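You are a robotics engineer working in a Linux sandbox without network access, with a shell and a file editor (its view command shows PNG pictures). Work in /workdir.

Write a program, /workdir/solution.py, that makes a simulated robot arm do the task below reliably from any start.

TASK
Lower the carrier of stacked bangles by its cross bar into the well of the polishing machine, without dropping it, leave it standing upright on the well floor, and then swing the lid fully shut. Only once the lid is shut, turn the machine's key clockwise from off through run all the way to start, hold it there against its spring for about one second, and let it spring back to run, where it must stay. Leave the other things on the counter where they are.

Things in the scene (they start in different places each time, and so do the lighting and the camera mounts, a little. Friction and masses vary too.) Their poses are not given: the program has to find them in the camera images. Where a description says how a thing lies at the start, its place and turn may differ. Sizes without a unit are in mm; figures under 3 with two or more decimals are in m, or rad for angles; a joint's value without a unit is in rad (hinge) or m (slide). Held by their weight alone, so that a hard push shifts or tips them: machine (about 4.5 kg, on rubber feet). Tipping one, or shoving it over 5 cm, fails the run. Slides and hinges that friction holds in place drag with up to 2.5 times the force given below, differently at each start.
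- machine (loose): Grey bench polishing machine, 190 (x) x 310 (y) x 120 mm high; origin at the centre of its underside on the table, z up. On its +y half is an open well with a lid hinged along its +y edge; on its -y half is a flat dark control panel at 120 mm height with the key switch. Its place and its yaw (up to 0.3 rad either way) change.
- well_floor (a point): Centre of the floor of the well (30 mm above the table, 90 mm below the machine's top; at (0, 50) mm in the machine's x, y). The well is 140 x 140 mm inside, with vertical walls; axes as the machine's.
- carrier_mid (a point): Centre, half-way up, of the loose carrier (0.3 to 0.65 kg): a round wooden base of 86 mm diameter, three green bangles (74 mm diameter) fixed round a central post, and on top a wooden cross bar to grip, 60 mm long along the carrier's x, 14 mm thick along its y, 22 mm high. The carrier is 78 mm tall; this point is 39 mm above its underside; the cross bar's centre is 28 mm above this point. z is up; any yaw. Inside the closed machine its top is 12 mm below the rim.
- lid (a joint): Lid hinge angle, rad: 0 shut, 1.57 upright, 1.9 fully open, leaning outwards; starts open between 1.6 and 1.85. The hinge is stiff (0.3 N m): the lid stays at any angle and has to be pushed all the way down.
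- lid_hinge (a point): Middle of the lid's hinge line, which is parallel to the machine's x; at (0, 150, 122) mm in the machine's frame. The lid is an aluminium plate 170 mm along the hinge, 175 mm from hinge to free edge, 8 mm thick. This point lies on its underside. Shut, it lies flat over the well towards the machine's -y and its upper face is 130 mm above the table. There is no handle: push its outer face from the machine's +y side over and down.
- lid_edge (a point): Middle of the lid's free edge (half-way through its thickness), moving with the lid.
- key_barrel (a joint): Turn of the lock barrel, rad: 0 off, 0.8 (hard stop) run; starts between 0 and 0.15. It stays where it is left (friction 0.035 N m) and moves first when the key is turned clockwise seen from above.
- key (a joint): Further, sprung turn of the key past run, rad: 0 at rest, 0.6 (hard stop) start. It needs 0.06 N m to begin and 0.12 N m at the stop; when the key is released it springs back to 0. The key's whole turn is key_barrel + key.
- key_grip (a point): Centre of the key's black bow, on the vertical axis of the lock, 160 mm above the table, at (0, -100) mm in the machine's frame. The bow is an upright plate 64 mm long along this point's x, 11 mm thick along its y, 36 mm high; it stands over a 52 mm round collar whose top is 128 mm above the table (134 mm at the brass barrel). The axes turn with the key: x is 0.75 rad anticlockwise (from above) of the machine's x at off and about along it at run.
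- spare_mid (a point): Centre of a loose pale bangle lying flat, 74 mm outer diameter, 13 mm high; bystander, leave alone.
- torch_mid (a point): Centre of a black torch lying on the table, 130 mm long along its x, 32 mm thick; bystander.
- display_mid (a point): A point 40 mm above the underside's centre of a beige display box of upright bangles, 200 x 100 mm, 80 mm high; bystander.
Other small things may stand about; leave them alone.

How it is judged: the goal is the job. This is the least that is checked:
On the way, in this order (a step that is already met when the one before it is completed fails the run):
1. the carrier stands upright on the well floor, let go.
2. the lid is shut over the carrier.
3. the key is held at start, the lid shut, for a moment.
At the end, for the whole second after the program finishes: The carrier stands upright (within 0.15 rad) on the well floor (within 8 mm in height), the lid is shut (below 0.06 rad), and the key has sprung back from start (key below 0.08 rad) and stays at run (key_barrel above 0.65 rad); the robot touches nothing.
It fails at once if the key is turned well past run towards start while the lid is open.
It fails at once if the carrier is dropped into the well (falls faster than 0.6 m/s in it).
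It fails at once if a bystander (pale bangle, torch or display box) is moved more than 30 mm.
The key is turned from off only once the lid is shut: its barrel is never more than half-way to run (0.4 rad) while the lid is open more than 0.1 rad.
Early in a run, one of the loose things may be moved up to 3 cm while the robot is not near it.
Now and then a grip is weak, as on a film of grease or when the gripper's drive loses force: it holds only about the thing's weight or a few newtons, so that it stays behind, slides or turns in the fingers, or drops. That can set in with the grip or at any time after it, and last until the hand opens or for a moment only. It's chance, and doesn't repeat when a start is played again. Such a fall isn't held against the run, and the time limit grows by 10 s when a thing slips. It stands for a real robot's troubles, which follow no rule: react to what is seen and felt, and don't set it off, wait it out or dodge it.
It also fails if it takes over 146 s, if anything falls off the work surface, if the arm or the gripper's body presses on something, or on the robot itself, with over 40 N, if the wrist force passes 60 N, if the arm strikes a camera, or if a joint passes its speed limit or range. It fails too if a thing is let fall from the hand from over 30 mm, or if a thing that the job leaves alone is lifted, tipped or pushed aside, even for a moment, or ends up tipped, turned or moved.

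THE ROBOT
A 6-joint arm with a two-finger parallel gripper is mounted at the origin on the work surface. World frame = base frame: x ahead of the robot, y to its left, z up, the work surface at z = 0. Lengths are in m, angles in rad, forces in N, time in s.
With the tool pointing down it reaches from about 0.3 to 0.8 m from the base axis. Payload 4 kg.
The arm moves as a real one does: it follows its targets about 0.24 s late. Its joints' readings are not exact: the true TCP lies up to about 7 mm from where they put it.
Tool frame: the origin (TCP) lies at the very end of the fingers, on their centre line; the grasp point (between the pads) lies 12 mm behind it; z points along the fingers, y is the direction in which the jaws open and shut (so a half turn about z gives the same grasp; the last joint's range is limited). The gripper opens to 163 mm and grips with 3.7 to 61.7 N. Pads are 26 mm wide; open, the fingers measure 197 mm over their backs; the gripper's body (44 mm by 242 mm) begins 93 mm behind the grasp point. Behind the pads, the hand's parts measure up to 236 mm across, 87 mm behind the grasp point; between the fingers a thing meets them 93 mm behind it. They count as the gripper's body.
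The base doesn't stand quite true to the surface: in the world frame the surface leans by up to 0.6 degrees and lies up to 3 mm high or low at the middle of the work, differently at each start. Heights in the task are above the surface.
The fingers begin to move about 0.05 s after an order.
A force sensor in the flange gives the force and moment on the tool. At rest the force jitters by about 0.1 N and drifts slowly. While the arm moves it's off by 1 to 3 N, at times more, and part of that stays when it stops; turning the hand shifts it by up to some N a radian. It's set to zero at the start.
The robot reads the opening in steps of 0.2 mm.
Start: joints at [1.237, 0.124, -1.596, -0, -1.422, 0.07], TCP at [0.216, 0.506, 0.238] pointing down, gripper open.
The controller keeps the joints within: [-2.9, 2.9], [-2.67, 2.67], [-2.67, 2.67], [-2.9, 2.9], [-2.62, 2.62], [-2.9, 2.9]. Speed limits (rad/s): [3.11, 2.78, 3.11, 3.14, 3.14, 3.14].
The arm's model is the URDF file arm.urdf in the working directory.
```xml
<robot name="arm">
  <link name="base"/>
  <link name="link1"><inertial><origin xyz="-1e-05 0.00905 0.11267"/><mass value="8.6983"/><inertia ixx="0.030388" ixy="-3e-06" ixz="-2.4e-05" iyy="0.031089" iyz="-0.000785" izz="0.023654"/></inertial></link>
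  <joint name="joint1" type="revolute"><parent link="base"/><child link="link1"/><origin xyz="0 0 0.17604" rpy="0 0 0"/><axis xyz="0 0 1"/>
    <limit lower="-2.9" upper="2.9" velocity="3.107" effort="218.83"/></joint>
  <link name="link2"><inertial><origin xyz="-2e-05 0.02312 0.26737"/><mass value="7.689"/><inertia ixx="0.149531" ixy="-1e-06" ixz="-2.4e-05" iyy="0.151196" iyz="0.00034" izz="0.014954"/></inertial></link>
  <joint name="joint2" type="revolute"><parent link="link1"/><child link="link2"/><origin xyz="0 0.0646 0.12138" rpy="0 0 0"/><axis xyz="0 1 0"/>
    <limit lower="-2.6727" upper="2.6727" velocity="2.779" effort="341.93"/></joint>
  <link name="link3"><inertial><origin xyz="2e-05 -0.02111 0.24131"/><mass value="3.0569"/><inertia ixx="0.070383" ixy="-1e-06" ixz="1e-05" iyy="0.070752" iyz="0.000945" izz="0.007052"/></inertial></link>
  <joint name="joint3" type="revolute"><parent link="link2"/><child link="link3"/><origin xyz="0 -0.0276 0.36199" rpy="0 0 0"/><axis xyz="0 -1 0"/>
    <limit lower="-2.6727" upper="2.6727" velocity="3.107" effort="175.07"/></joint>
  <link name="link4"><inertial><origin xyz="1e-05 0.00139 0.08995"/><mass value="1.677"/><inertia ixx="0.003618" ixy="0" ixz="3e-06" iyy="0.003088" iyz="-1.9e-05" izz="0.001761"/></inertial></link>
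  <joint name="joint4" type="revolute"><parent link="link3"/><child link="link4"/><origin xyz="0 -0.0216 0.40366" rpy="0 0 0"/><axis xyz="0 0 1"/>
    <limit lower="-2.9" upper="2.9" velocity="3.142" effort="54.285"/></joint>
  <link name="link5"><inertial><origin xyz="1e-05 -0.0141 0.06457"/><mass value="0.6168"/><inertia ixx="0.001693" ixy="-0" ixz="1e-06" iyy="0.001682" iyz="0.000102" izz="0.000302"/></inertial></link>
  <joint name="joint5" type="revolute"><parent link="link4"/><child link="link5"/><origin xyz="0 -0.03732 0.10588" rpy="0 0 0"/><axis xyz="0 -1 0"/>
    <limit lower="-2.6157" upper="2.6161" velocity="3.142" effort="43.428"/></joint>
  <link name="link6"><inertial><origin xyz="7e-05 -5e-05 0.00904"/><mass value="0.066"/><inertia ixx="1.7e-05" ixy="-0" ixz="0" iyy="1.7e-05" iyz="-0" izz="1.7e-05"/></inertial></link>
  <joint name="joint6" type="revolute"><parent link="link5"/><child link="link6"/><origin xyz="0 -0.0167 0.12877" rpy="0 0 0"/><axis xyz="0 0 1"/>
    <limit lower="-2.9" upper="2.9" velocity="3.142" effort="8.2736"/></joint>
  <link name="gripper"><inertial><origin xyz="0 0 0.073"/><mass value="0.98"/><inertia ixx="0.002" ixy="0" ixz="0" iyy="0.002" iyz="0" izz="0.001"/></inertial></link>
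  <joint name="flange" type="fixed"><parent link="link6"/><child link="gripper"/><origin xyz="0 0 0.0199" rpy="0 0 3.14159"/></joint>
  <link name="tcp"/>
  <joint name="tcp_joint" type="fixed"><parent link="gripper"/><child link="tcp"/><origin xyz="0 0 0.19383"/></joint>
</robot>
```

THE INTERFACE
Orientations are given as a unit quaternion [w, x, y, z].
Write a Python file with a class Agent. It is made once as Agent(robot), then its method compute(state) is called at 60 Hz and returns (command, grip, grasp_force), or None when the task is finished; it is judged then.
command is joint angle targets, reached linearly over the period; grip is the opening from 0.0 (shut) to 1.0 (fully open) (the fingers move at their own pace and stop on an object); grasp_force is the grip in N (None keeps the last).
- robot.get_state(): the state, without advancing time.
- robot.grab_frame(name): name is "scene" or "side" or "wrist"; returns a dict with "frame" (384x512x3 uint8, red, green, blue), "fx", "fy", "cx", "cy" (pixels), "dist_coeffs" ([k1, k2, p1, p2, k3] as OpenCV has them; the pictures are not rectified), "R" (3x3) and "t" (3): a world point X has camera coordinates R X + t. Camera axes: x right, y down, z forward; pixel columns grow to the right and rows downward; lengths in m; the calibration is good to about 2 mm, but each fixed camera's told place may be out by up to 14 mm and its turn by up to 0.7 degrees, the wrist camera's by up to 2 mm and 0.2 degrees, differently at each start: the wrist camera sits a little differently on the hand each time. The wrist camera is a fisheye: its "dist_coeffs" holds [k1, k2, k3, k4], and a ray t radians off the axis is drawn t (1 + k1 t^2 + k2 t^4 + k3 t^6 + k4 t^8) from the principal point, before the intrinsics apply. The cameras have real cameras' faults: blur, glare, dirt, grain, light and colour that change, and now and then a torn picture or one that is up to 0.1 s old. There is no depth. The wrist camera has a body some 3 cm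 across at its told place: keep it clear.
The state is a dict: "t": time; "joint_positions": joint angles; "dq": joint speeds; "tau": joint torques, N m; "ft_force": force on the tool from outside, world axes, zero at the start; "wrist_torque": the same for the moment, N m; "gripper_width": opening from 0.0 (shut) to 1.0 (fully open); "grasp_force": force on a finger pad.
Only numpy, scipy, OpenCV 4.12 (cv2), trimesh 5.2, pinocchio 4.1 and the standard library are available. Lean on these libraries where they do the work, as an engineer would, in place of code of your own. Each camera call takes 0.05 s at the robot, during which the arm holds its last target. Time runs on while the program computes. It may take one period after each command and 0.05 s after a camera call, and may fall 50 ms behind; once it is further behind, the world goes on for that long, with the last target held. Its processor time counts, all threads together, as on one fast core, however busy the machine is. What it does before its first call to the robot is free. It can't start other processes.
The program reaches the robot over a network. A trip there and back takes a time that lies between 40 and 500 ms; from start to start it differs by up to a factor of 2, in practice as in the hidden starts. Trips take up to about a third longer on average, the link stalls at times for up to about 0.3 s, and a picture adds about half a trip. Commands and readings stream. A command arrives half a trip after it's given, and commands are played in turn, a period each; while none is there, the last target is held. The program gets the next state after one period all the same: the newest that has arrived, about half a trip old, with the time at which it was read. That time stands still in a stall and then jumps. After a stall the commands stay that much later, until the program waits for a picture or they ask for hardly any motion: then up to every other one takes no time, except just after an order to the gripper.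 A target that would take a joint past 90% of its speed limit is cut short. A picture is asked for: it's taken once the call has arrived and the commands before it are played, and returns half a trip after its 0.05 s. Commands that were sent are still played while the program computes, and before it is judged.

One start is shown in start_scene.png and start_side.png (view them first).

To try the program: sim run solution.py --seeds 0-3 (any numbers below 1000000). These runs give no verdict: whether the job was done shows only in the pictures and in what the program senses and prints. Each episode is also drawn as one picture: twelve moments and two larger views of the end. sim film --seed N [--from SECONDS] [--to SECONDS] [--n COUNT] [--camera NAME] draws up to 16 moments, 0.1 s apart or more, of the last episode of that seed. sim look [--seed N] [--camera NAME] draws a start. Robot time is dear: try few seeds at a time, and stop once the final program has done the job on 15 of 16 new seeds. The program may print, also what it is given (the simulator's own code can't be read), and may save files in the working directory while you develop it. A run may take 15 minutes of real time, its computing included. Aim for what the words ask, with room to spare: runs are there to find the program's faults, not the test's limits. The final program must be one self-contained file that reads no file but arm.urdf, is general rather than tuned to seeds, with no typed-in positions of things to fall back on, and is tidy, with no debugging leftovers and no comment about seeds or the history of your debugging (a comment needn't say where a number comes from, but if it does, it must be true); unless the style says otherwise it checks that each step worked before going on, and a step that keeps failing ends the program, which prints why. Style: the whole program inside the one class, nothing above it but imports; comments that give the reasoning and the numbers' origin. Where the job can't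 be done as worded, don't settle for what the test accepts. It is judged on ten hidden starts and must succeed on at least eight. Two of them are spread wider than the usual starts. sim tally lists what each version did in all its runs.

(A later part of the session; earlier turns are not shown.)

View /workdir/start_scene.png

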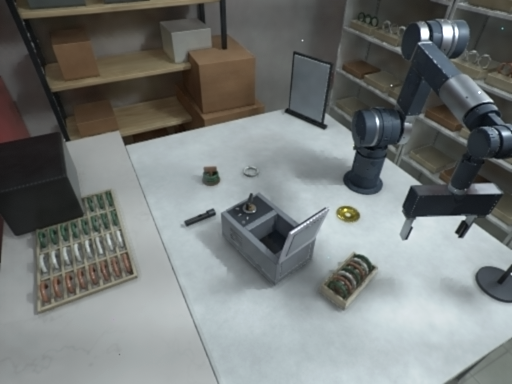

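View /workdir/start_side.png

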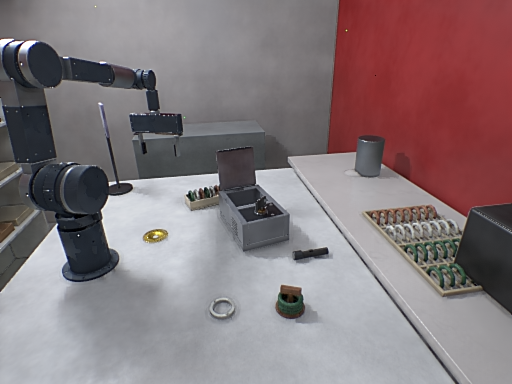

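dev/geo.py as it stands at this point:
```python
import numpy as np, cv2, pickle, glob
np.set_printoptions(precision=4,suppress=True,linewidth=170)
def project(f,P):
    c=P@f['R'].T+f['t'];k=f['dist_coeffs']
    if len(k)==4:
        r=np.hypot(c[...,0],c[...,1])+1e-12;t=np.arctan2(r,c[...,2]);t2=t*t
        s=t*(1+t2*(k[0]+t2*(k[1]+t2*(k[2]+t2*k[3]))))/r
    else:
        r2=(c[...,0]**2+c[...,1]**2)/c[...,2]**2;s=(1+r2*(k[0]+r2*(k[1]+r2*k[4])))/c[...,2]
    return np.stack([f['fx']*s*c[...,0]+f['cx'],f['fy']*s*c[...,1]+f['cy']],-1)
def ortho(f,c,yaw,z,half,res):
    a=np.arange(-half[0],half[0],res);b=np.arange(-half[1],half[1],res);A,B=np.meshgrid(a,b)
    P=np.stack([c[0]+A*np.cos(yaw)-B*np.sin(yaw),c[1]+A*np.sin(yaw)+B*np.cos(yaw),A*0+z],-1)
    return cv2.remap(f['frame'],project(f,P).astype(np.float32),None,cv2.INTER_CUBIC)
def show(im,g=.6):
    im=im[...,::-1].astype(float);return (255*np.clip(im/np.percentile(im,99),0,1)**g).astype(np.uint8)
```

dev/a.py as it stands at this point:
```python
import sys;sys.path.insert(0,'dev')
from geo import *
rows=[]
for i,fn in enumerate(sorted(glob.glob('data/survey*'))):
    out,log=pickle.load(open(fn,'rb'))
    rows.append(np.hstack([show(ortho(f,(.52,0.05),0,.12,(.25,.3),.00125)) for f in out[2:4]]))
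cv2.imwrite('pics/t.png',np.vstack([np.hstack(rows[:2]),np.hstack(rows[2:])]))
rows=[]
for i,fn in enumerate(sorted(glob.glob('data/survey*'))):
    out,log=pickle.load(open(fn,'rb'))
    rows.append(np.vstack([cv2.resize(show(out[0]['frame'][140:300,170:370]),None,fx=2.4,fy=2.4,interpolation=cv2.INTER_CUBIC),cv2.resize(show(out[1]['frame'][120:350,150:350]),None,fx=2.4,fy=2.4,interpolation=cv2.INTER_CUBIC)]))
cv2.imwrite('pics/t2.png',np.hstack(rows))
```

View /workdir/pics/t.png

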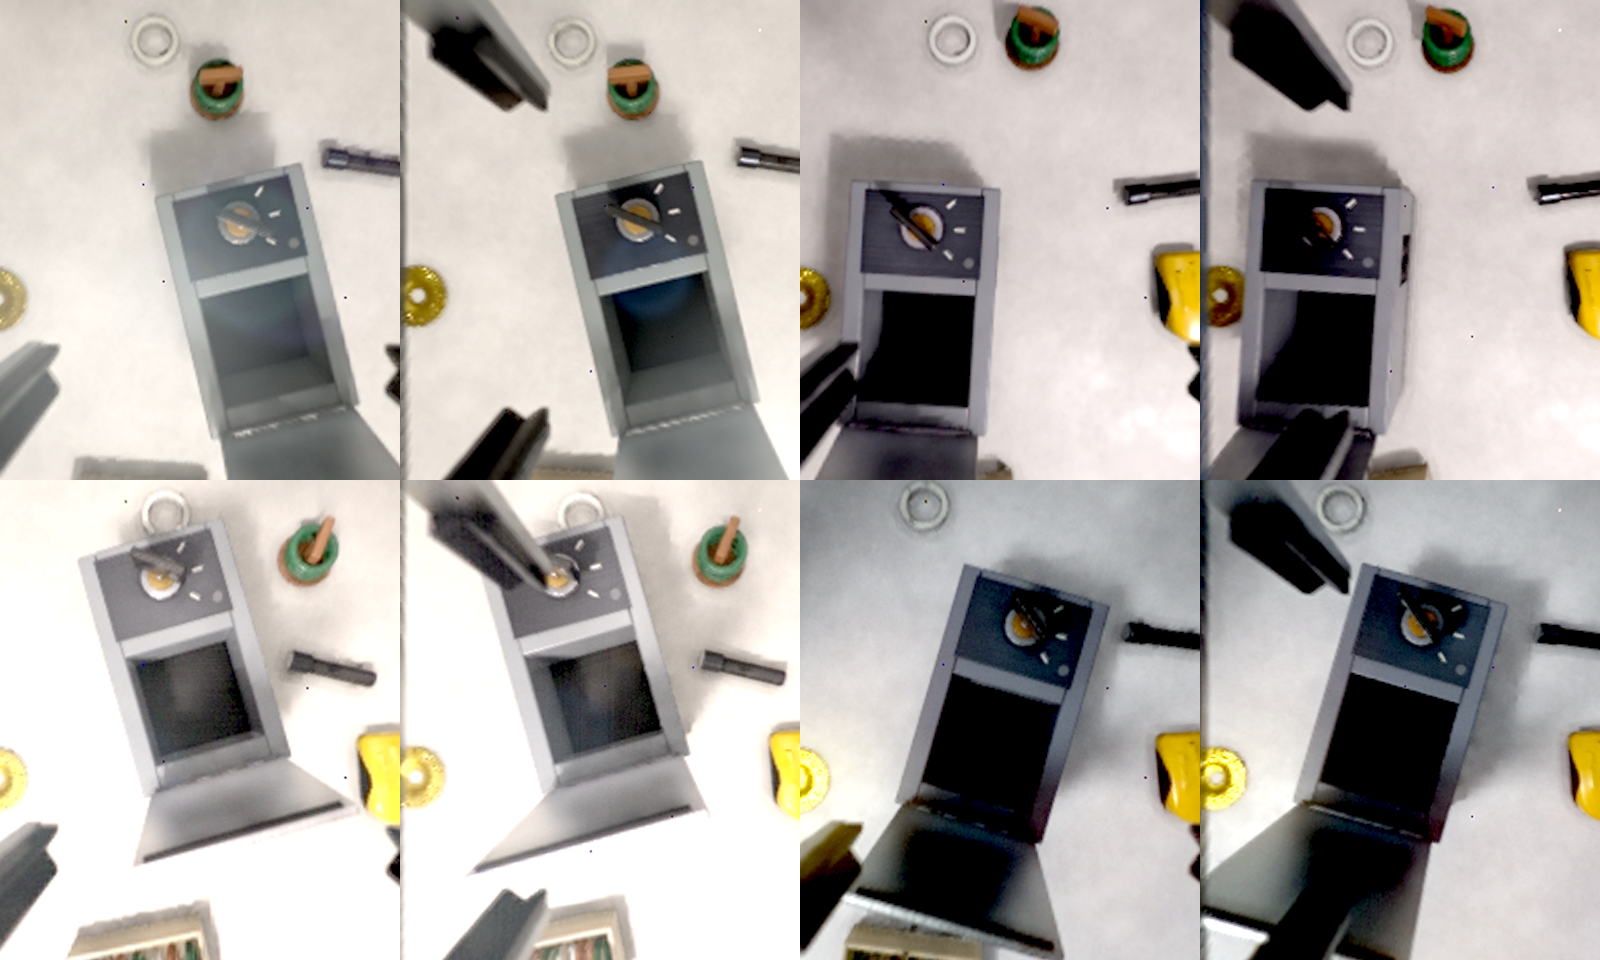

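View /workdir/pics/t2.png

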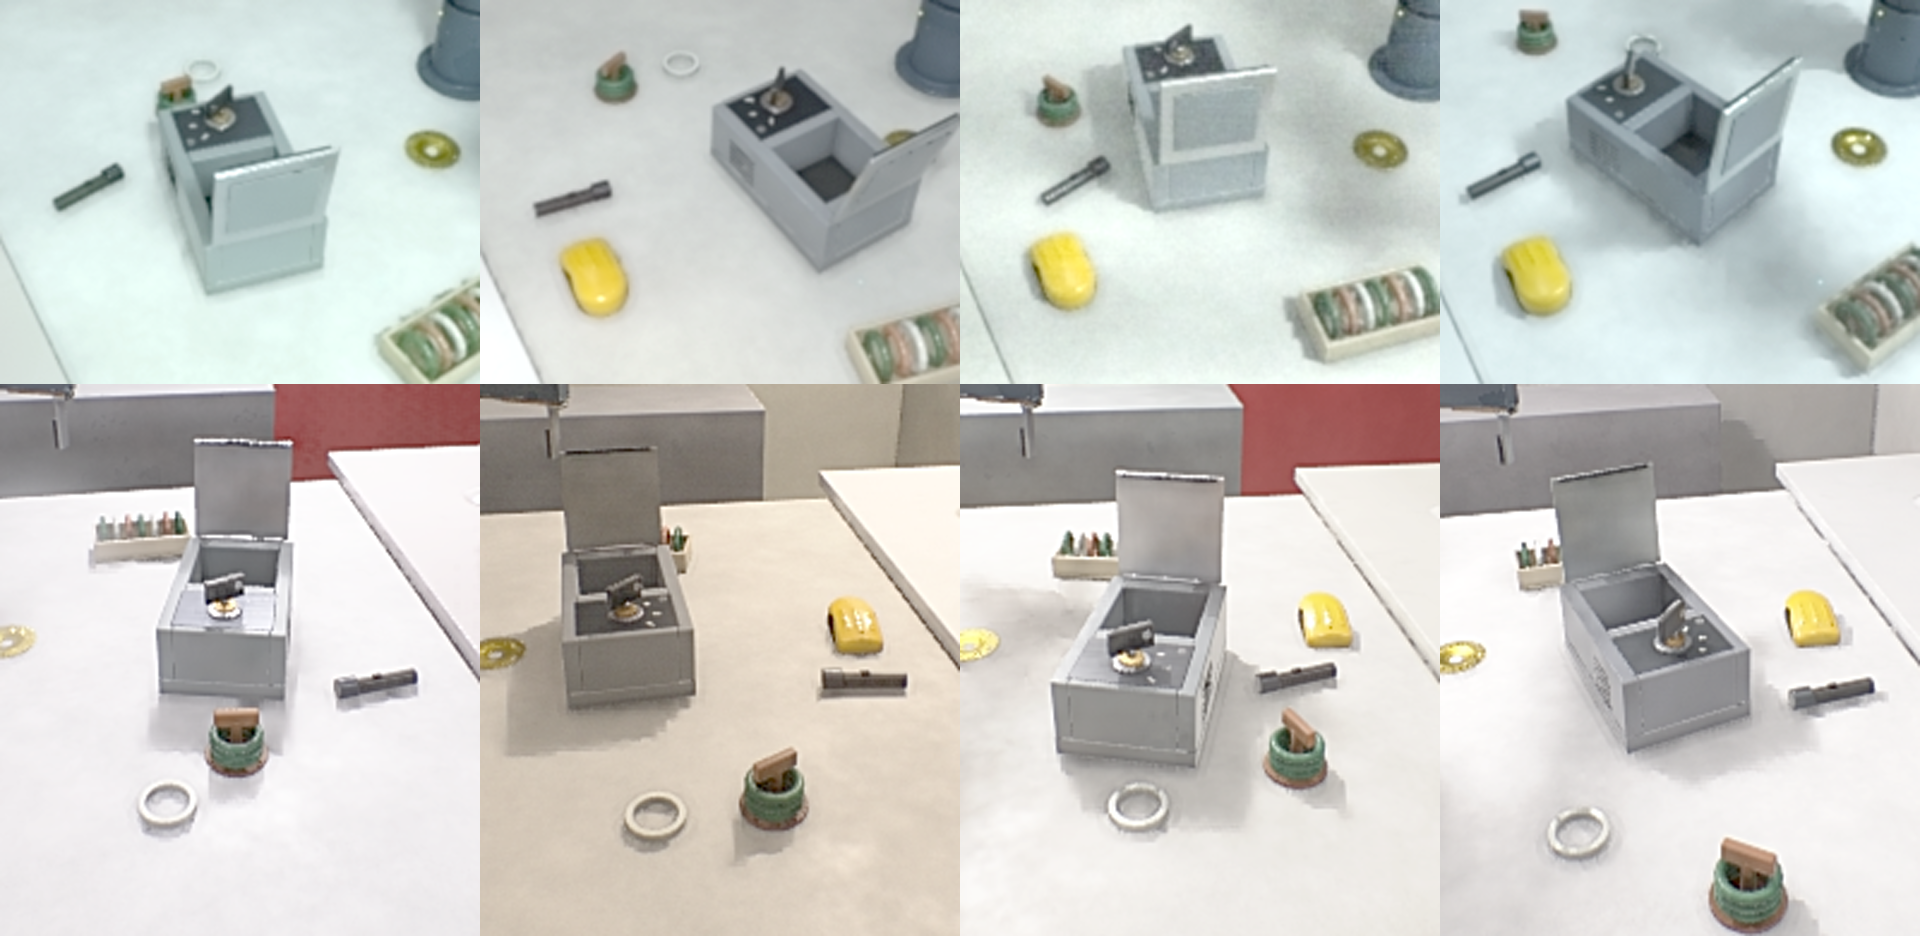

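```bash
cd /workdir; cat > dev/b.py <<'E'
import sys,time;sys.path.insert(0,'dev')
from geo import *
from scipy.optimize import minimize
from scipy.ndimage import map_coordinates
def rect(x,y0,y1): return [((-x,y0),(x,y0)),((-x,y0),(-x,y1)),((x,y0),(x,y1)),((-x,y1),(x,y1))]
SEG=np.array(rect(.095,-.155,.155)[:3]+rect(.07,-.02,.12)+rect(.076,-.146,-.044))
def place(pose,P):
    c,s=np.cos(pose[3]),np.sin(pose[3]);return P@np.array([[c,s,0],[-s,c,0],[0,0,1]])+pose[:3]
def coarse(f):
    g=np.log(f['frame'].astype(np.float32).mean(2)+8);res=.004;best=(-1,)
    tx=np.zeros((81,51),np.float32);ty=tx.copy()
    for a,b in SEG:
        cv2.line(tx if a[0]==b[0] else ty,*[tuple(np.rint(p/res+(25,40)).astype(int).tolist()) for p in(a,b)],1)
    A,B=np.meshgrid(np.arange(-100,101)*res,np.arange(-125,126)*res);G=np.stack([A,B,A*0+.12],-1)
    for yaw in np.arange(-.7,.71,.04):
        P=place(np.array([.53,0.03,0,yaw]),G);o=cv2.GaussianBlur(cv2.remap(g,project(f,P).astype(np.float32),None,1,borderMode=cv2.BORDER_REPLICATE),(0,0),.8)
        gx,gy=cv2.Sobel(o,-1,1,0),cv2.Sobel(o,-1,0,1);e=(abs(gx)-abs(gy))/(np.hypot(gx,gy)+.5)
        r=cv2.matchTemplate(e,tx-ty,cv2.TM_CCORR)/(tx+ty).sum();_,m,_,(i,j)=cv2.minMaxLoc(r)
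        if m>best[0]:best=(m,np.array([*P[j+40,i+25,:2],0,yaw]))
    return best
def fine(f,pose,seg):
    g=cv2.GaussianBlur(f['frame'].astype(np.float32).mean(2),(0,0),.7)
    u=np.linspace(.08,.92,24)[None,:,None];P=seg[:,:1]+(seg[:,1:]-seg[:,:1])*u;d=seg[:,1]-seg[:,0];n=(d[:,::-1]/np.linalg.norm(d,axis=1)[:,None])[:,None]
    for w in(.004,.0015):
        Q=np.stack([P+n*w,P-n*w]);Q=np.concatenate([Q,Q[...,:1]*0+.12],-1)
        def sc(x):
            uv=project(f,place(pose+x*[1,1,2,6],Q));v=map_coordinates(g,[uv[...,1],uv[...,0]],order=1)
            return -np.sqrt(abs((v[0]-v[1]).mean(1))/np.median(v)).mean()
        r=minimize(sc,np.zeros(4),method='Nelder-Mead',options=dict(initial_simplex=np.vstack([np.zeros(4),np.eye(4)*w]),xatol=1e-4,fatol=1e-4));pose=pose+r.x*[1,1,2,6]
    return pose,-r.fun
acc=[]
for i,fn in enumerate(sorted(glob.glob('data/survey*'))):
    out,log=pickle.load(open(fn,'rb'))
    for f in out[:4]:
        t=time.time();m,p=coarse(f);t1=time.time();p2,s=fine(f,p,SEG[:7]);print(i,f['name'],round(m,2),p,p2,round(s,2),round(t1-t,2),round(time.time()-t1,2))
        if f['name']=='wrist':
            o=ortho(f,p2[:2],p2[3],.12+p2[2],(.12,.18),.0004).astype(float);acc.append(o/o.mean())
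o=np.mean(acc,0);cv2.imwrite('pics/t.png',show(o*100,.8))
g=o.mean(2)
def pk(v,off):
    d=abs(np.gradient(v));print([(round(i*.4+off,1),round(d[i]*100,1)) for i in range(1,len(d)-1) if d[i]>max(d[i-1],d[i+1]) and d[i]>.012])
pk(g[300:325].mean(0),-120);pk(g[450:700].mean(0),-120);pk(g[:,130:190].mean(1),-180)
E
python dev/b.py
```

View /workdir/pics/t.png

```text
0 scene 0.35 [ 0.587   0.1197  0.     -0.22  ] [ 0.5869  0.1229 -0.0018 -0.2164] 0.2 0.09 0.02
0 side 0.42 [ 0.5913  0.1024  0.     -0.22  ] [ 0.5888  0.0787  0.0112 -0.2083] 0.4 0.08 0.03
0 wrist 0.59 [ 0.5926  0.1267  0.     -0.22  ] [ 0.5922  0.1305 -0.0029 -0.2395] 0.5 0.11 0.02
0 wrist 0.66 [ 0.5917  0.1228  0.     -0.22  ] [ 0.5915  0.1261 -0.0043 -0.2311] 0.61 0.1 0.02
1 scene 0.44 [0.4275 0.136  0.     0.06  ] [ 0.4102  0.1152 -0.0282  0.0566] 0.3 0.09 0.02
1 side 0.46 [0.4251 0.1079 0.     0.06  ] [ 0.4277  0.128  -0.0138  0.063 ] 0.37 0.09 0.03
1 wrist 0.56 [0.4195 0.1356 0.     0.06  ] [ 0.4149  0.1442 -0.0192  0.081 ] 0.72 0.1 0.03
1 wrist 0.61 [0.4195 0.1356 0.     0.06  ] [ 0.4158  0.1412 -0.0133  0.1004] 0.6 0.1 0.03
2 scene 0.33 [ 0.4846 -0.0355  0.     -0.3   ] [ 0.4826 -0.031  -0.0024 -0.2905] 0.18 0.09 0.02
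2 side 0.42 [ 0.4973 -0.0352  0.     -0.3   ] [ 0.4946 -0.0411  0.0042 -0.2763] 0.39 0.09 0.03
2 wrist 0.56 [ 0.4996 -0.0276  0.     -0.3   ] [ 0.4989 -0.0252 -0.0069 -0.2708] 0.45 0.13 0.02
2 wrist 0.52 [ 0.4984 -0.0314  0.     -0.3   ] [ 0.4974 -0.0284 -0.0059 -0.277 ] 0.5 0.12 0.02
3 scene 0.43 [0.5357 0.0398 0.     0.26  ] [ 0.5222  0.0188 -0.0219  0.2847] 0.32 0.1 0.03
3 side 0.45 [0.5235 0.0076 0.     0.26  ] [ 0.5225  0.0127 -0.005   0.2615] 0.35 0.09 0.02
3 wrist 0.64 [0.5212 0.0315 0.     0.3   ] [ 0.5179  0.051  -0.0078  0.2959] 1.7 0.12 0.04
3 wrist 0.62 [0.5224 0.0276 0.     0.3   ] [0.5161 0.0498 0.0011 0.2937] 1.36 0.12 0.04
[(-109.6, np.float64(1.7)), (-104.4, np.float64(1.4)), (-97.6, np.float64(7.3)), (-85.2, np.float64(2.1)), (-82.4, np.float64(2.6)), (-80.4, np.float64(2.4)), (-76.4, np.float64(7.4)), (-72.8, np.float64(3.1)), (66.8, np.float64(2.2)), (72.4, np.float64(3.9)), (76.8, np.float64(5.3)), (91.2, np.float64(1.5)), (97.2, np.float64(2.3)), (105.6, np.float64(2.3)), (107.2, np.float64(2.3)), (109.6, np.float64(1.9)), (112.0, np.float64(1.4)), (113.6, np.float64(1.2))]
[(-96.8, np.float64(9.5)), (-78.8, np.float64(1.2)), (-73.2, np.float64(10.3)), (72.4, np.float64(7.6)), (97.2, np.float64(7.3)), (113.6, np.float64(1.4)), (116.0, np.float64(1.3))]
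[(-177.6, np.float64(3.2)), (-167.6, np.float64(3.2)), (-163.6, np.float64(1.6)), (-152.0, np.float64(3.6)), (-62.8, np.float64(3.0)), (-44.4, np.float64(5.9)), (-40.8, np.float64(4.0)), (-23.6, np.float64(6.9)), (102.8, np.float64(2.5)), (120.8, np.float64(1.8)), (131.6, np.float64(1.7)), (135.6, np.float64(2.4)), (151.2, np.float64(2.2)), (157.2, np.float64(1.3))]
```

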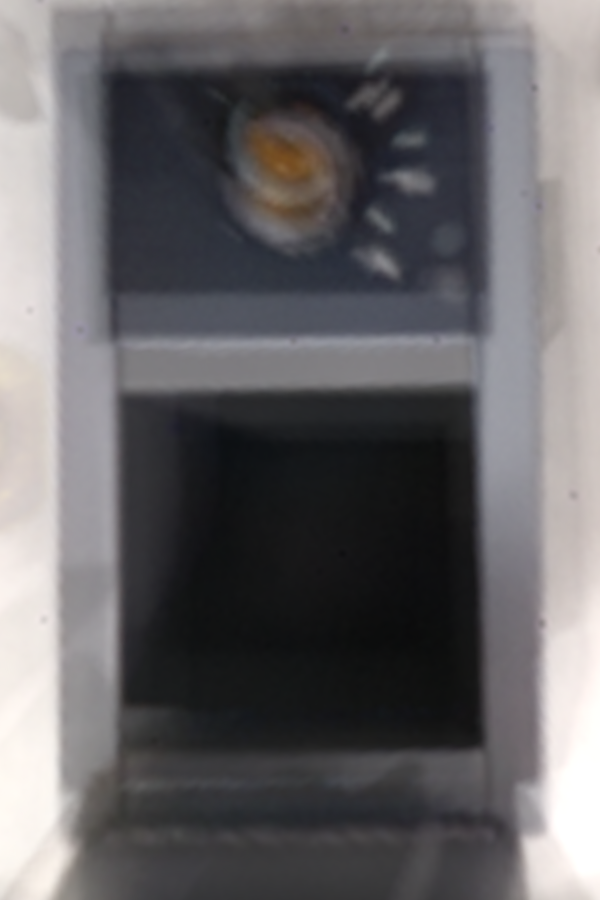

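```bash
cd /workdir; python - <<'E'
s=open('dev/b.py').read()
s=s[:s.index('acc=[]')]+'''
ims=[]
for i,fn in enumerate(sorted(glob.glob('data/survey*'))):
    out,log=pickle.load(open(fn,'rb'))
    for f in out[2:4]:
        m,p=coarse(f);p2,s=fine(f,p,SEG);print(p,p2,s)
        o=show(ortho(f,p2[:2],p2[3],.12+p2[2],(.12,.18),.0006)).copy()
        for a,b in SEG:
            for u in np.linspace(0,1,12):cv2.circle(o,tuple(np.rint((a+(b-a)*u+(.12,.18))/.0006).astype(int).tolist()),1,(0,0,255),-1)
        ims.append(o)
cv2.imwrite('pics/t.png',np.vstack([np.hstack(ims[:4]),np.hstack(ims[4:])]))
'''
open('dev/b.py','w').write(s)
E
python dev/b.py
```

View /workdir/pics/t.png

```text
[ 0.5926  0.1267  0.     -0.22  ] [ 0.5915  0.1278  0.0006 -0.2354] 0.5266126394271851
[ 0.5917  0.1228  0.     -0.22  ] [ 0.5906  0.1239 -0.0018 -0.2285] 0.712417721748352
[0.4195 0.1356 0.     0.06  ] [ 0.4137  0.1443 -0.0179  0.0582] 0.7656155228614807
[0.4195 0.1356 0.     0.06  ] [ 0.4107  0.1401 -0.0158  0.0601] 0.8323981761932373
[ 0.4996 -0.0276  0.     -0.3   ] [ 0.4997 -0.0275  0.0039 -0.2778] 0.49691781401634216
[ 0.4984 -0.0314  0.     -0.3   ] [ 0.4973 -0.0296  0.0009 -0.2772] 0.5454599261283875
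[0.5212 0.0315 0.     0.3   ] [ 0.5206  0.0362 -0.009   0.2956] 0.9685400128364563
[0.5224 0.0276 0.     0.3   ] [ 0.5202  0.0304 -0.0024  0.2924] 0.8808496594429016
```

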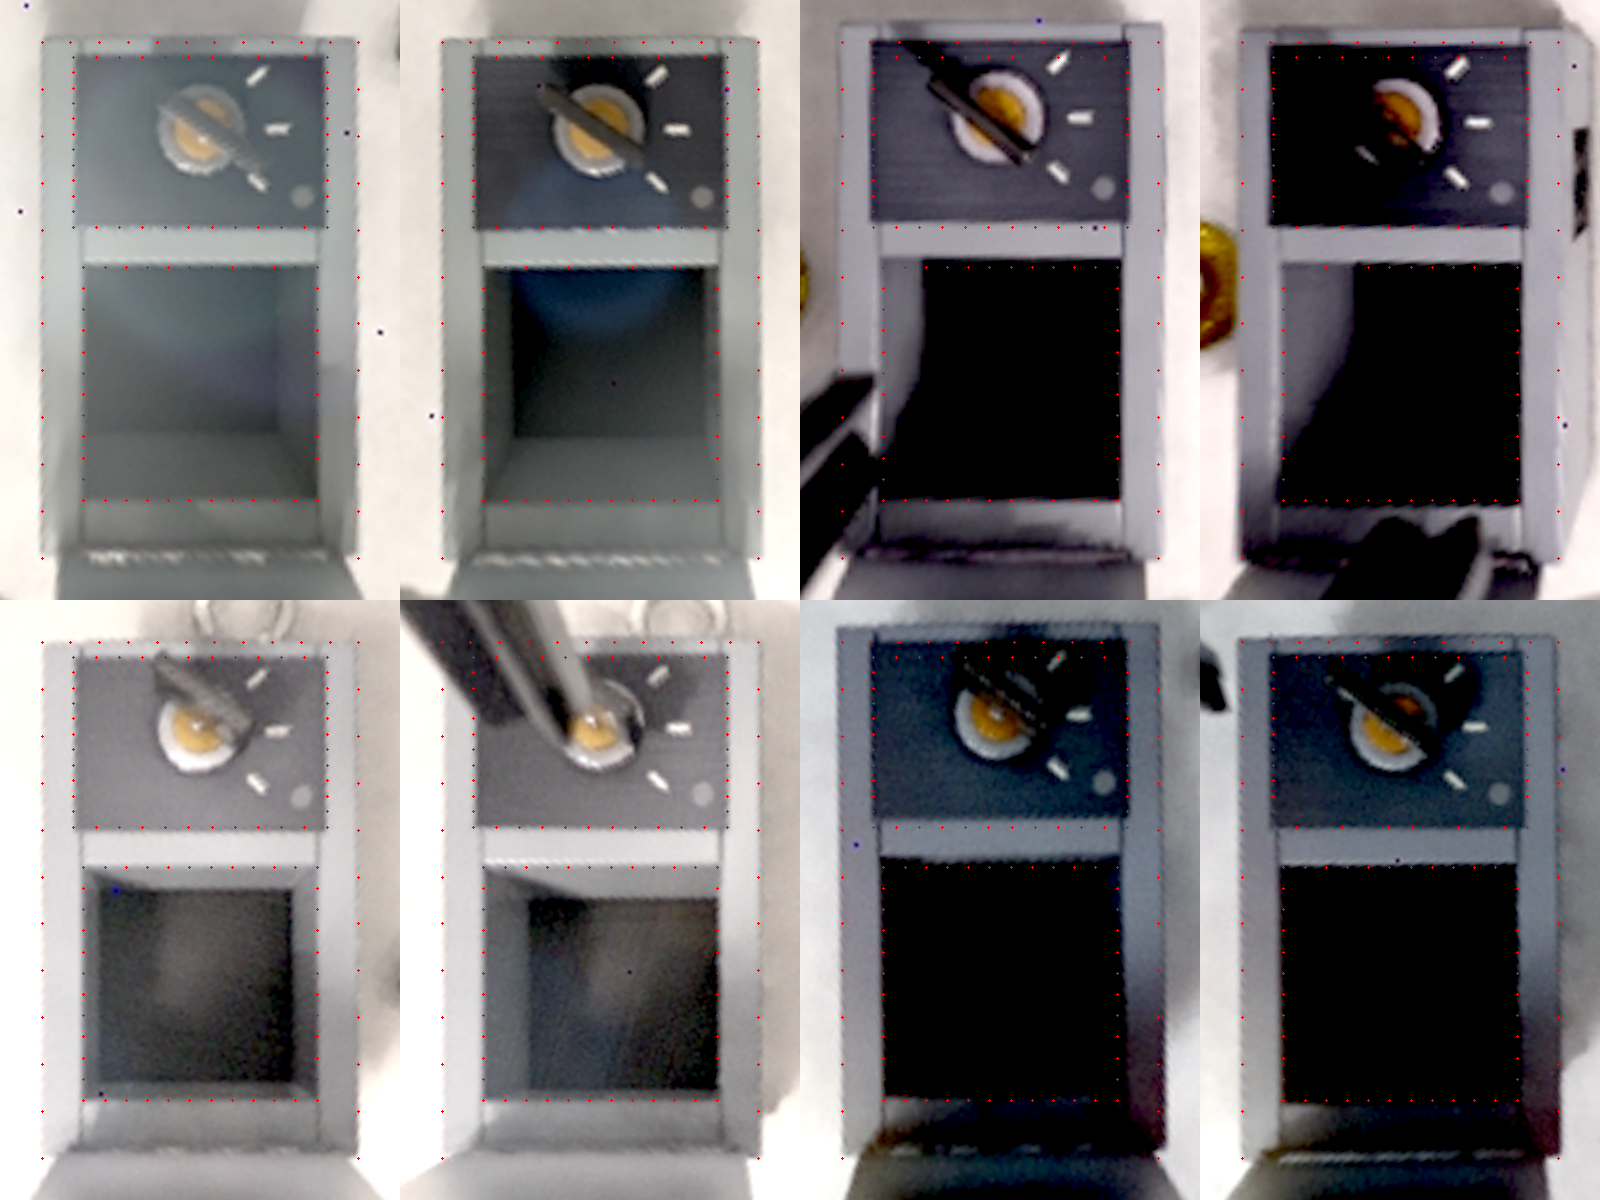

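```bash
cd /workdir; cat > dev/vis.py <<'E'
import cv2
import numpy as np
from scipy.optimize import least_squares


class Vis:
    @staticmethod
    def place(pose, points):
        """Points of a thing's own frame in the world; a pose is (x, y, z, yaw)."""
        c, s = np.cos(pose[3]), np.sin(pose[3])
        return np.asarray(points) @ np.array([[c, s, 0], [-s, c, 0], [0, 0, 1]]) + pose[:3]

    @staticmethod
    def box(xs, ys, zs):
        return np.array([(x, y, z) for x in xs for y in ys for z in zs], float)

    @staticmethod
    def drum(radius, zs, y=0.0):
        turn = np.linspace(0, 2 * np.pi, 36, endpoint=False)
        return np.array([(radius * np.cos(a), y + radius * np.sin(a), z) for a in turn for z in zs])

    @staticmethod
    def project(view, points):
        """Pixels of world points. Written out since it is several times faster than OpenCV's, which also makes Jacobians."""
        c = points @ view["R"].T + view["t"]
        k = view["dist_coeffs"]
        r = np.hypot(c[..., 0], c[..., 1]) + 1e-12
        if len(k) == 4:
            t = np.arctan2(r, c[..., 2])
            drawn = t * np.polyval([*k[::-1], 1], t * t)
        else:
            t = r / c[..., 2]
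            drawn = t * np.polyval([k[4], k[1], k[0], 1], t * t)
        return c[..., :2] * (drawn / r)[..., None] * (view["fx"], view["fy"]) + (view["cx"], view["cy"])

    @staticmethod
    def sample(image, pixels):
        return cv2.remap(image, pixels.astype(np.float32), None, cv2.INTER_LINEAR, borderMode=cv2.BORDER_REPLICATE)

    @staticmethod
    def develop(view):
        rgb = cv2.GaussianBlur(view["frame"].astype(np.float32), (0, 0), 0.7)
        rgb /= np.median(rgb[60:220, 130:380].reshape(-1, 3), axis=0) + 1
        view["grey"] = rgb.mean(axis=2)
        view["red"] = rgb[..., 0] - rgb[..., 1]
        view["hue"] = np.clip(view["red"] / (rgb[..., 0] + rgb[..., 1] + 0.1), -0.25, 0.25) * 4
        return view

    def outline(self, view, pose, corners):
        pixels = self.project(view, self.place(pose, corners))
        ring = corners[cv2.convexHull(pixels.astype(np.float32), returnPoints=False).ravel()]
        ring = np.vstack([ring, ring[:1]])
        run = np.r_[0, np.cumsum(np.linalg.norm(np.diff(ring, axis=0), axis=1))]
        at = np.arange(0.002, run[-1] - 0.001, 0.004)
        points, ahead, behind = (np.stack([np.interp(at + d, run, axis) for axis in ring.T], axis=1) for d in (0, 0.001, -0.001))
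        along = self.project(view, self.place(pose, ahead)) - self.project(view, self.place(pose, behind))
        outward = along[:, ::-1] * (1, -1) / (np.linalg.norm(along, axis=1, keepdims=True) + 1e-9)
        return points, outward

    def edges(self, view, pose, parts, reach):
        steps = np.arange(-reach - 0.5, reach + 0.51, 0.25)
        found = []
        for corners, channel, sign in parts:
            points, outward = self.outline(view, pose, corners)
            pixels = self.project(view, self.place(pose, points))
            profile = self.sample(view[channel], pixels[:, None] + steps[:, None] * outward[:, None])
            drop = sign * (profile[:, :-4] - profile[:, 4:])
            drop = cv2.GaussianBlur(drop, (5, 3), 1)
            best = drop.argmax(axis=1)
            height = drop.max(axis=1)
            weight = np.clip(height / 0.04, 0, 1) * (height > 0.01) * (best > 0) * (best < drop.shape[1] - 1)
            found.append((points, outward, pixels + steps[best + 2, None] * outward, weight))
        return [np.concatenate(column) for column in zip(*found)]

    def fit(self, views, parts, pose, spread, reaches=(4, 3, 2, 2)):
        guess = pose = np.array(pose, float)
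        for reach in reaches:
            found = [self.edges(view, pose, parts, reach) for view in views]

            def misses(p):
                return np.concatenate([((self.project(view, self.place(p, points)) - seen) * outward).sum(axis=1)
                                       for view, (points, outward, seen, _) in zip(views, found)])

            weight = np.concatenate([f[3] for f in found])
            pose = least_squares(lambda p: np.r_[weight * misses(p), (p - guess) / spread], pose, loss="cauchy",
                                 f_scale=reach / 4, x_scale=(1, 1, 1, 10), max_nfev=8).x
        return pose, np.mean((weight > 0.4) & (abs(misses(pose)) < 0.8))

    def grid(self, pose, half, step, height):
        xs, ys = (np.arange(-round(h / step), round(h / step) + 1) * step for h in half)
        return self.place(pose, np.stack([*np.meshgrid(xs, ys), np.full((len(ys), len(xs)), height)], axis=-1))

    def search_machine(self, view, centre, half, yaws, parts):
        step = 0.003
        cells = self.grid(np.zeros(4), (0.105, 0.165), step, 0)
        drawing = np.zeros(cells.shape[:2], np.float32)
        for corners, _, sign in parts:
            low, high = corners.min(axis=0)[:2], corners.max(axis=0)[:2]
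            drawing += sign * np.clip(np.minimum(cells[..., :2] - low, high - cells[..., :2]) / step + 0.5, 0, 1).prod(axis=-1)
        template = np.dstack([cv2.Sobel(drawing, -1, 1, 0), cv2.Sobel(drawing, -1, 0, 1)])
        template /= np.linalg.norm(template, axis=2).sum()
        best = (-1, None)
        for yaw in yaws:
            plane = self.grid(np.r_[centre, 0, yaw], np.add(half, (0.105, 0.165)), step, 0.12)
            flat = np.log(self.sample(view["grey"], self.project(view, plane)) + 0.1)
            slope = np.dstack([cv2.Sobel(flat, -1, 1, 0), cv2.Sobel(flat, -1, 0, 1)])
            slope /= np.linalg.norm(slope, axis=2, keepdims=True) + 0.3
            _, score, _, (i, j) = cv2.minMaxLoc(cv2.matchTemplate(slope, template, cv2.TM_CCORR))
            if score > best[0]:
                best = (score, np.r_[plane[j + len(cells) // 2, i + cells.shape[1] // 2, :2], 0, yaw])
        return best

    def search_carrier(self, view, centre, half, step):
        """centre includes the height it stands at"""
        cells = self.grid(np.zeros(4), (0.06, 0.06), step, 0)
        radius = np.linalg.norm(cells, axis=2)

        def response(image, inside, outside):
            kernel = inside / inside.sum() - outside / outside.sum()
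            return cv2.filter2D(image, -1, kernel.astype(np.float32), borderType=cv2.BORDER_REPLICATE)

        plane = self.grid(np.r_[centre, 0], half, step, 0)
        low, high = (self.sample(view["hue"], self.project(view, plane + (0, 0, z))) for z in (0.038, 0.072))
        green = response(np.maximum(-low, 0), (radius > 0.024) & (radius < 0.037), (radius > 0.045) & (radius < 0.06))
        best = (-1, None)
        for yaw in np.arange(0, np.pi, np.pi / 18):
            x, y, _ = abs(self.place((0, 0, 0, -yaw), cells)).transpose(2, 0, 1)
            wood = response(high, (x < 0.03) & (y < 0.007), (x < 0.036) & (y > 0.01) & (y < 0.022))
            _, score, _, (i, j) = cv2.minMaxLoc(np.sqrt(np.maximum(green, 0) * np.maximum(wood, 0)))
            if score > best[0]:
                best = (score, np.r_[plane[j, i], yaw])
        return best
E
cat > dev/c.py <<'E'
import sys,time;sys.path.insert(0,'dev')
from geo import *
from vis import Vis
V=Vis()
M=[(V.box((-.095,.095),(-.155,.155),(.12,)),'grey',-1),(V.box((-.07,.07),(-.02,.12),(.12,)),'grey',-1),(V.box((-.075,.075),(-.145,-.043),(.12,)),'grey',-1),(V.drum(.026,(.128,),-.1),'grey',1)]
C=[(V.box((-.03,.03),(-.007,.007),(.056,.078)),'red',1),(V.drum(.037,(.015,.041)),'red',-1),(V.drum(.043,(0,.008)),'grey',-1)]
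acc=[];cs=[]
def overlay(f,pose,parts,half,k):
    c=V.project(f,pose[None,:3]+(0,0,.05))[0];A=np.array([[k,0,150-k*c[0]],[0,k,150-k*c[1]]])
    o=cv2.warpAffine(show(f['frame']),A,(300,300),flags=cv2.INTER_CUBIC)
    for p in parts:
        for u in V.project(f,V.place(pose,V.outline(f,pose,p[0])[0])): cv2.circle(o,tuple(np.rint(A@np.r_[u,1]).astype(int).tolist()),0,(255,255,0),-1)
    return o
if __name__=='__main__':
  for i,fn in enumerate(sorted(glob.glob('data/survey*'))):
    out,log=pickle.load(open(fn,'rb'));[V.develop(f) for f in out]
    for f in out[:4]:
        t=time.time();m,p=V.search_machine(f,(.53,.03),(.24,.27),np.arange(-.64,.65,.04),M[:3]);t1=time.time();p2,s=V.fit([f],M,p,(.02,.02,.006,.1));print(i,f['name'],round(m,2),p,p2,round(s,2),round(t1-t,2),round(time.time()-t1,2))
        if f['name']=='wrist':
            o=ortho(f,p2[:2],p2[3],.12+p2[2],(.12,.18),.0004).astype(float);acc.append(o/o.mean())
    print(' both',V.fit(out[2:4],M,p2,(.02,.02,.006,.1)))
    for f in out:
        t=time.time();m,p=V.search_carrier(f,(.5,-.05,0),(.35,.6),.004);t1=time.time();p2,s=V.fit([f],C,p,(.02,.02,.004,.3));print('   C',f['name'],round(m,2),p,p2,round(s,2),round(t1-t,2),round(time.time()-t1,2))
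        cs.append(overlay(f,p2,C,0,5))
  cv2.imwrite('pics/t2.png',np.vstack([np.hstack(cs[i:i+6]) for i in range(0,24,6)]))
  o=np.mean(acc,0);cv2.imwrite('pics/t.png',show(o*100,.8))
  g=o.mean(2)
  def pk(v,off):
    d=abs(np.gradient(v));print([(round(i*.4+off,1),round(float(d[i]*100),1)) for i in range(1,len(d)-1) if d[i]>max(d[i-1],d[i+1]) and d[i]>.02])
  pk(g[300:325].mean(0),-120);pk(g[450:700].mean(0),-120);pk(g[:,130:190].mean(1),-180)
E
python dev/c.py
```

View /workdir/pics/t.png

View /workdir/pics/t2.png

```text
0 scene 0.37 [ 0.587   0.1241  0.     -0.24  ] [ 0.5771  0.1041 -0.0174 -0.2421] 0.56 0.3 0.03
0 side 0.35 [ 0.5958  0.1096  0.     -0.24  ] [ 0.5911  0.0934  0.0061 -0.2282] 0.72 0.3 0.02
0 wrist 0.7 [ 0.5906  0.1263  0.     -0.24  ] [ 0.5898  0.1255  0.0037 -0.2349] 0.86 0.31 0.02
0 wrist 0.75 [ 0.5892  0.1205  0.     -0.24  ] [ 0.591   0.122   0.0036 -0.2353] 0.87 0.31 0.02
 both (array([ 0.5906,  0.1239,  0.0016, -0.235 ]), np.float64(0.7719928186714542))
   C scene 0.28 [ 0.56   -0.13    0.      1.0472] [ 0.5597 -0.1328  0.0008  0.9988] 0.29 0.05 0.02
   C side 0.32 [ 0.564  -0.202   0.      1.0472] [ 0.5679 -0.1283 -0.0484  0.1409] 0.55 0.05 0.02
   C wrist 0.55 [ 0.552 -0.178  0.     0.   ] [ 0.5517 -0.1799 -0.0036 -0.093 ] 0.71 0.05 0.02
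   C wrist 0.58 [ 0.552  -0.182   0.      2.9671] [ 0.5513 -0.1848 -0.0065  3.0316] 0.74 0.05 0.01
   C wrist 0.39 [ 0.552 -0.178  0.     0.   ] [ 0.5514 -0.1785 -0.0019 -0.1026] 0.79 0.05 0.02
   C wrist 0.49 [ 0.552 -0.182  0.     0.   ] [ 0.552  -0.1785 -0.0036 -0.1097] 0.73 0.05 0.01
1 scene 0.38 [0.4282 0.1362 0.     0.08  ] [ 0.4106  0.1156 -0.0261  0.0474] 0.6 0.27 0.02
1 side 0.37 [0.428 0.117 0.    0.   ] [ 0.4254  0.1489 -0.0233  0.0457] 0.72 0.27 0.02
1 wrist 0.51 [0.4178 0.1336 0.     0.04  ] [0.4176 0.1345 0.002  0.058 ] 0.66 0.3 0.02
1 wrist 0.53 [0.4178 0.1336 0.     0.04  ] [0.4186 0.1334 0.0017 0.0555] 0.63 0.3 0.02
 both (array([0.4179, 0.1342, 0.0009, 0.0564]), np.float64(0.6265709156193896))
   C scene 0.38 [ 0.608  -0.238   0.      1.0472] [ 0.5881 -0.288  -0.0262  0.7022] 0.7 0.05 0.02
   C side 0.35 [ 0.592  -0.294   0.      1.0472] [ 0.6013 -0.2438 -0.028   0.5427] 0.71 0.05 0.02
   C wrist 0.64 [ 0.576  -0.25    0.      0.5236] [ 0.5768 -0.262  -0.0119  0.4174] 0.59 0.05 0.02
   C wrist 0.7 [ 0.576  -0.25    0.      0.5236] [ 0.5753 -0.26   -0.0047  0.5358] 0.7 0.05 0.02
   C wrist 0.81 [ 0.576  -0.258   0.      0.5236] [ 0.5748 -0.2575 -0.0032  0.4741] 0.69 0.05 0.02
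   C wrist 0.78 [ 0.576  -0.258   0.      0.5236] [ 0.5797 -0.2508 -0.0198  0.4527] 0.48 0.05 0.02
2 scene 0.31 [ 0.4833 -0.0346  0.     -0.28  ] [ 0.4944 -0.0133  0.0195 -0.2875] 0.52 0.31 0.02
2 side 0.31 [ 0.4965 -0.0322  0.     -0.28  ] [ 0.4945 -0.0429  0.0049 -0.2906] 0.68 0.3 0.02
2 wrist 0.62 [ 0.5011 -0.0272  0.     -0.28  ] [ 0.4996 -0.0281  0.005  -0.2782] 0.74 0.31 0.02
2 wrist 0.58 [ 0.4994 -0.033   0.     -0.28  ] [ 0.4993 -0.0306  0.0049 -0.2768] 0.7 0.32 0.02
 both (array([ 0.4993, -0.0297,  0.0044, -0.2774]), np.float64(0.7271095152603232))
   C scene 0.36 [ 0.668  -0.202   0.      1.5708] [ 0.659  -0.2232 -0.0008  1.72  ] 0.66 0.05 0.02
   C side 0.37 [ 0.664  -0.242   0.      1.5708] [ 0.6778 -0.201  -0.0205  1.8863] 0.63 0.06 0.02
   C wrist 0.87 [ 0.688  -0.194   0.      1.9199] [ 0.6938 -0.2018 -0.0065  1.9118] 0.82 0.05 0.02
   C wrist 0.91 [ 0.688  -0.198   0.      1.9199] [ 0.6916 -0.2053 -0.009   1.9199] 0.82 0.05 0.01
   C wrist 0.46 [ 0.688  -0.198   0.      1.9199] [ 0.6915 -0.1971 -0.0002  1.8937] 0.74 0.05 0.01
   C wrist 0.44 [ 0.68   -0.202   0.      1.0472] [ 0.6919 -0.1974 -0.0004  1.4082] 0.38 0.05 0.02
3 scene 0.34 [0.5362 0.0411 0.     0.28  ] [ 0.5219  0.0163 -0.0227  0.2748] 0.59 0.29 0.02
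3 side 0.42 [0.5197 0.0114 0.     0.28  ] [ 0.5248  0.0362 -0.0181  0.2743] 0.75 0.3 0.02
3 wrist 0.78 [0.5234 0.0312 0.     0.28  ] [0.5225 0.0308 0.0065 0.2829] 0.82 0.32 0.02
3 wrist 0.69 [0.5214 0.0275 0.     0.28  ] [0.5215 0.0293 0.0062 0.282 ] 0.8 0.3 0.02
 both (array([0.522 , 0.0302, 0.0074, 0.2839]), np.float64(0.8043087971274686))
   C scene 0.27 [ 0.604  -0.366   0.      1.3963] [ 0.5735 -0.4437 -0.0424  1.6568] 0.58 0.05 0.02
   C side 0.4 [ 0.58  -0.426  0.     2.618] [ 0.5834 -0.4022 -0.0232  2.5313] 0.72 0.05 0.02
   C wrist 0.58 [ 0.576  -0.418   0.      2.4435] [ 0.5784 -0.4226 -0.0001  2.4437] 0.49 0.05 0.01
   C wrist 0.53 [ 0.576 -0.422  0.     2.618] [ 0.5759 -0.4244 -0.0006  2.4382] 0.46 0.05 0.01
   C wrist 0.62 [ 0.576  -0.422   0.      2.4435] [ 0.5753 -0.4212  0.0157  2.4355] 0.63 0.05 0.02
   C wrist 0.42 [ 0.576  -0.422   0.      2.4435] [ 0.575  -0.4222  0.0125  2.4878] 0.5 0.05 0.02
[(-94.4, 10.4), (-75.2, 11.3), (54.0, 2.9), (64.8, 2.8), (74.8, 12.1), (91.6, 2.9), (95.2, 5.4), (99.2, 2.8), (106.8, 2.3), (108.8, 2.7), (110.8, 2.3)]
[(-94.4, 10.6), (-70.8, 10.3), (70.0, 10.7), (94.4, 7.6)]
[(-155.6, 7.0), (-145.2, 9.4), (-40.8, 9.7), (-20.4, 13.6), (120.4, 5.3), (150.0, 3.7)]
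```

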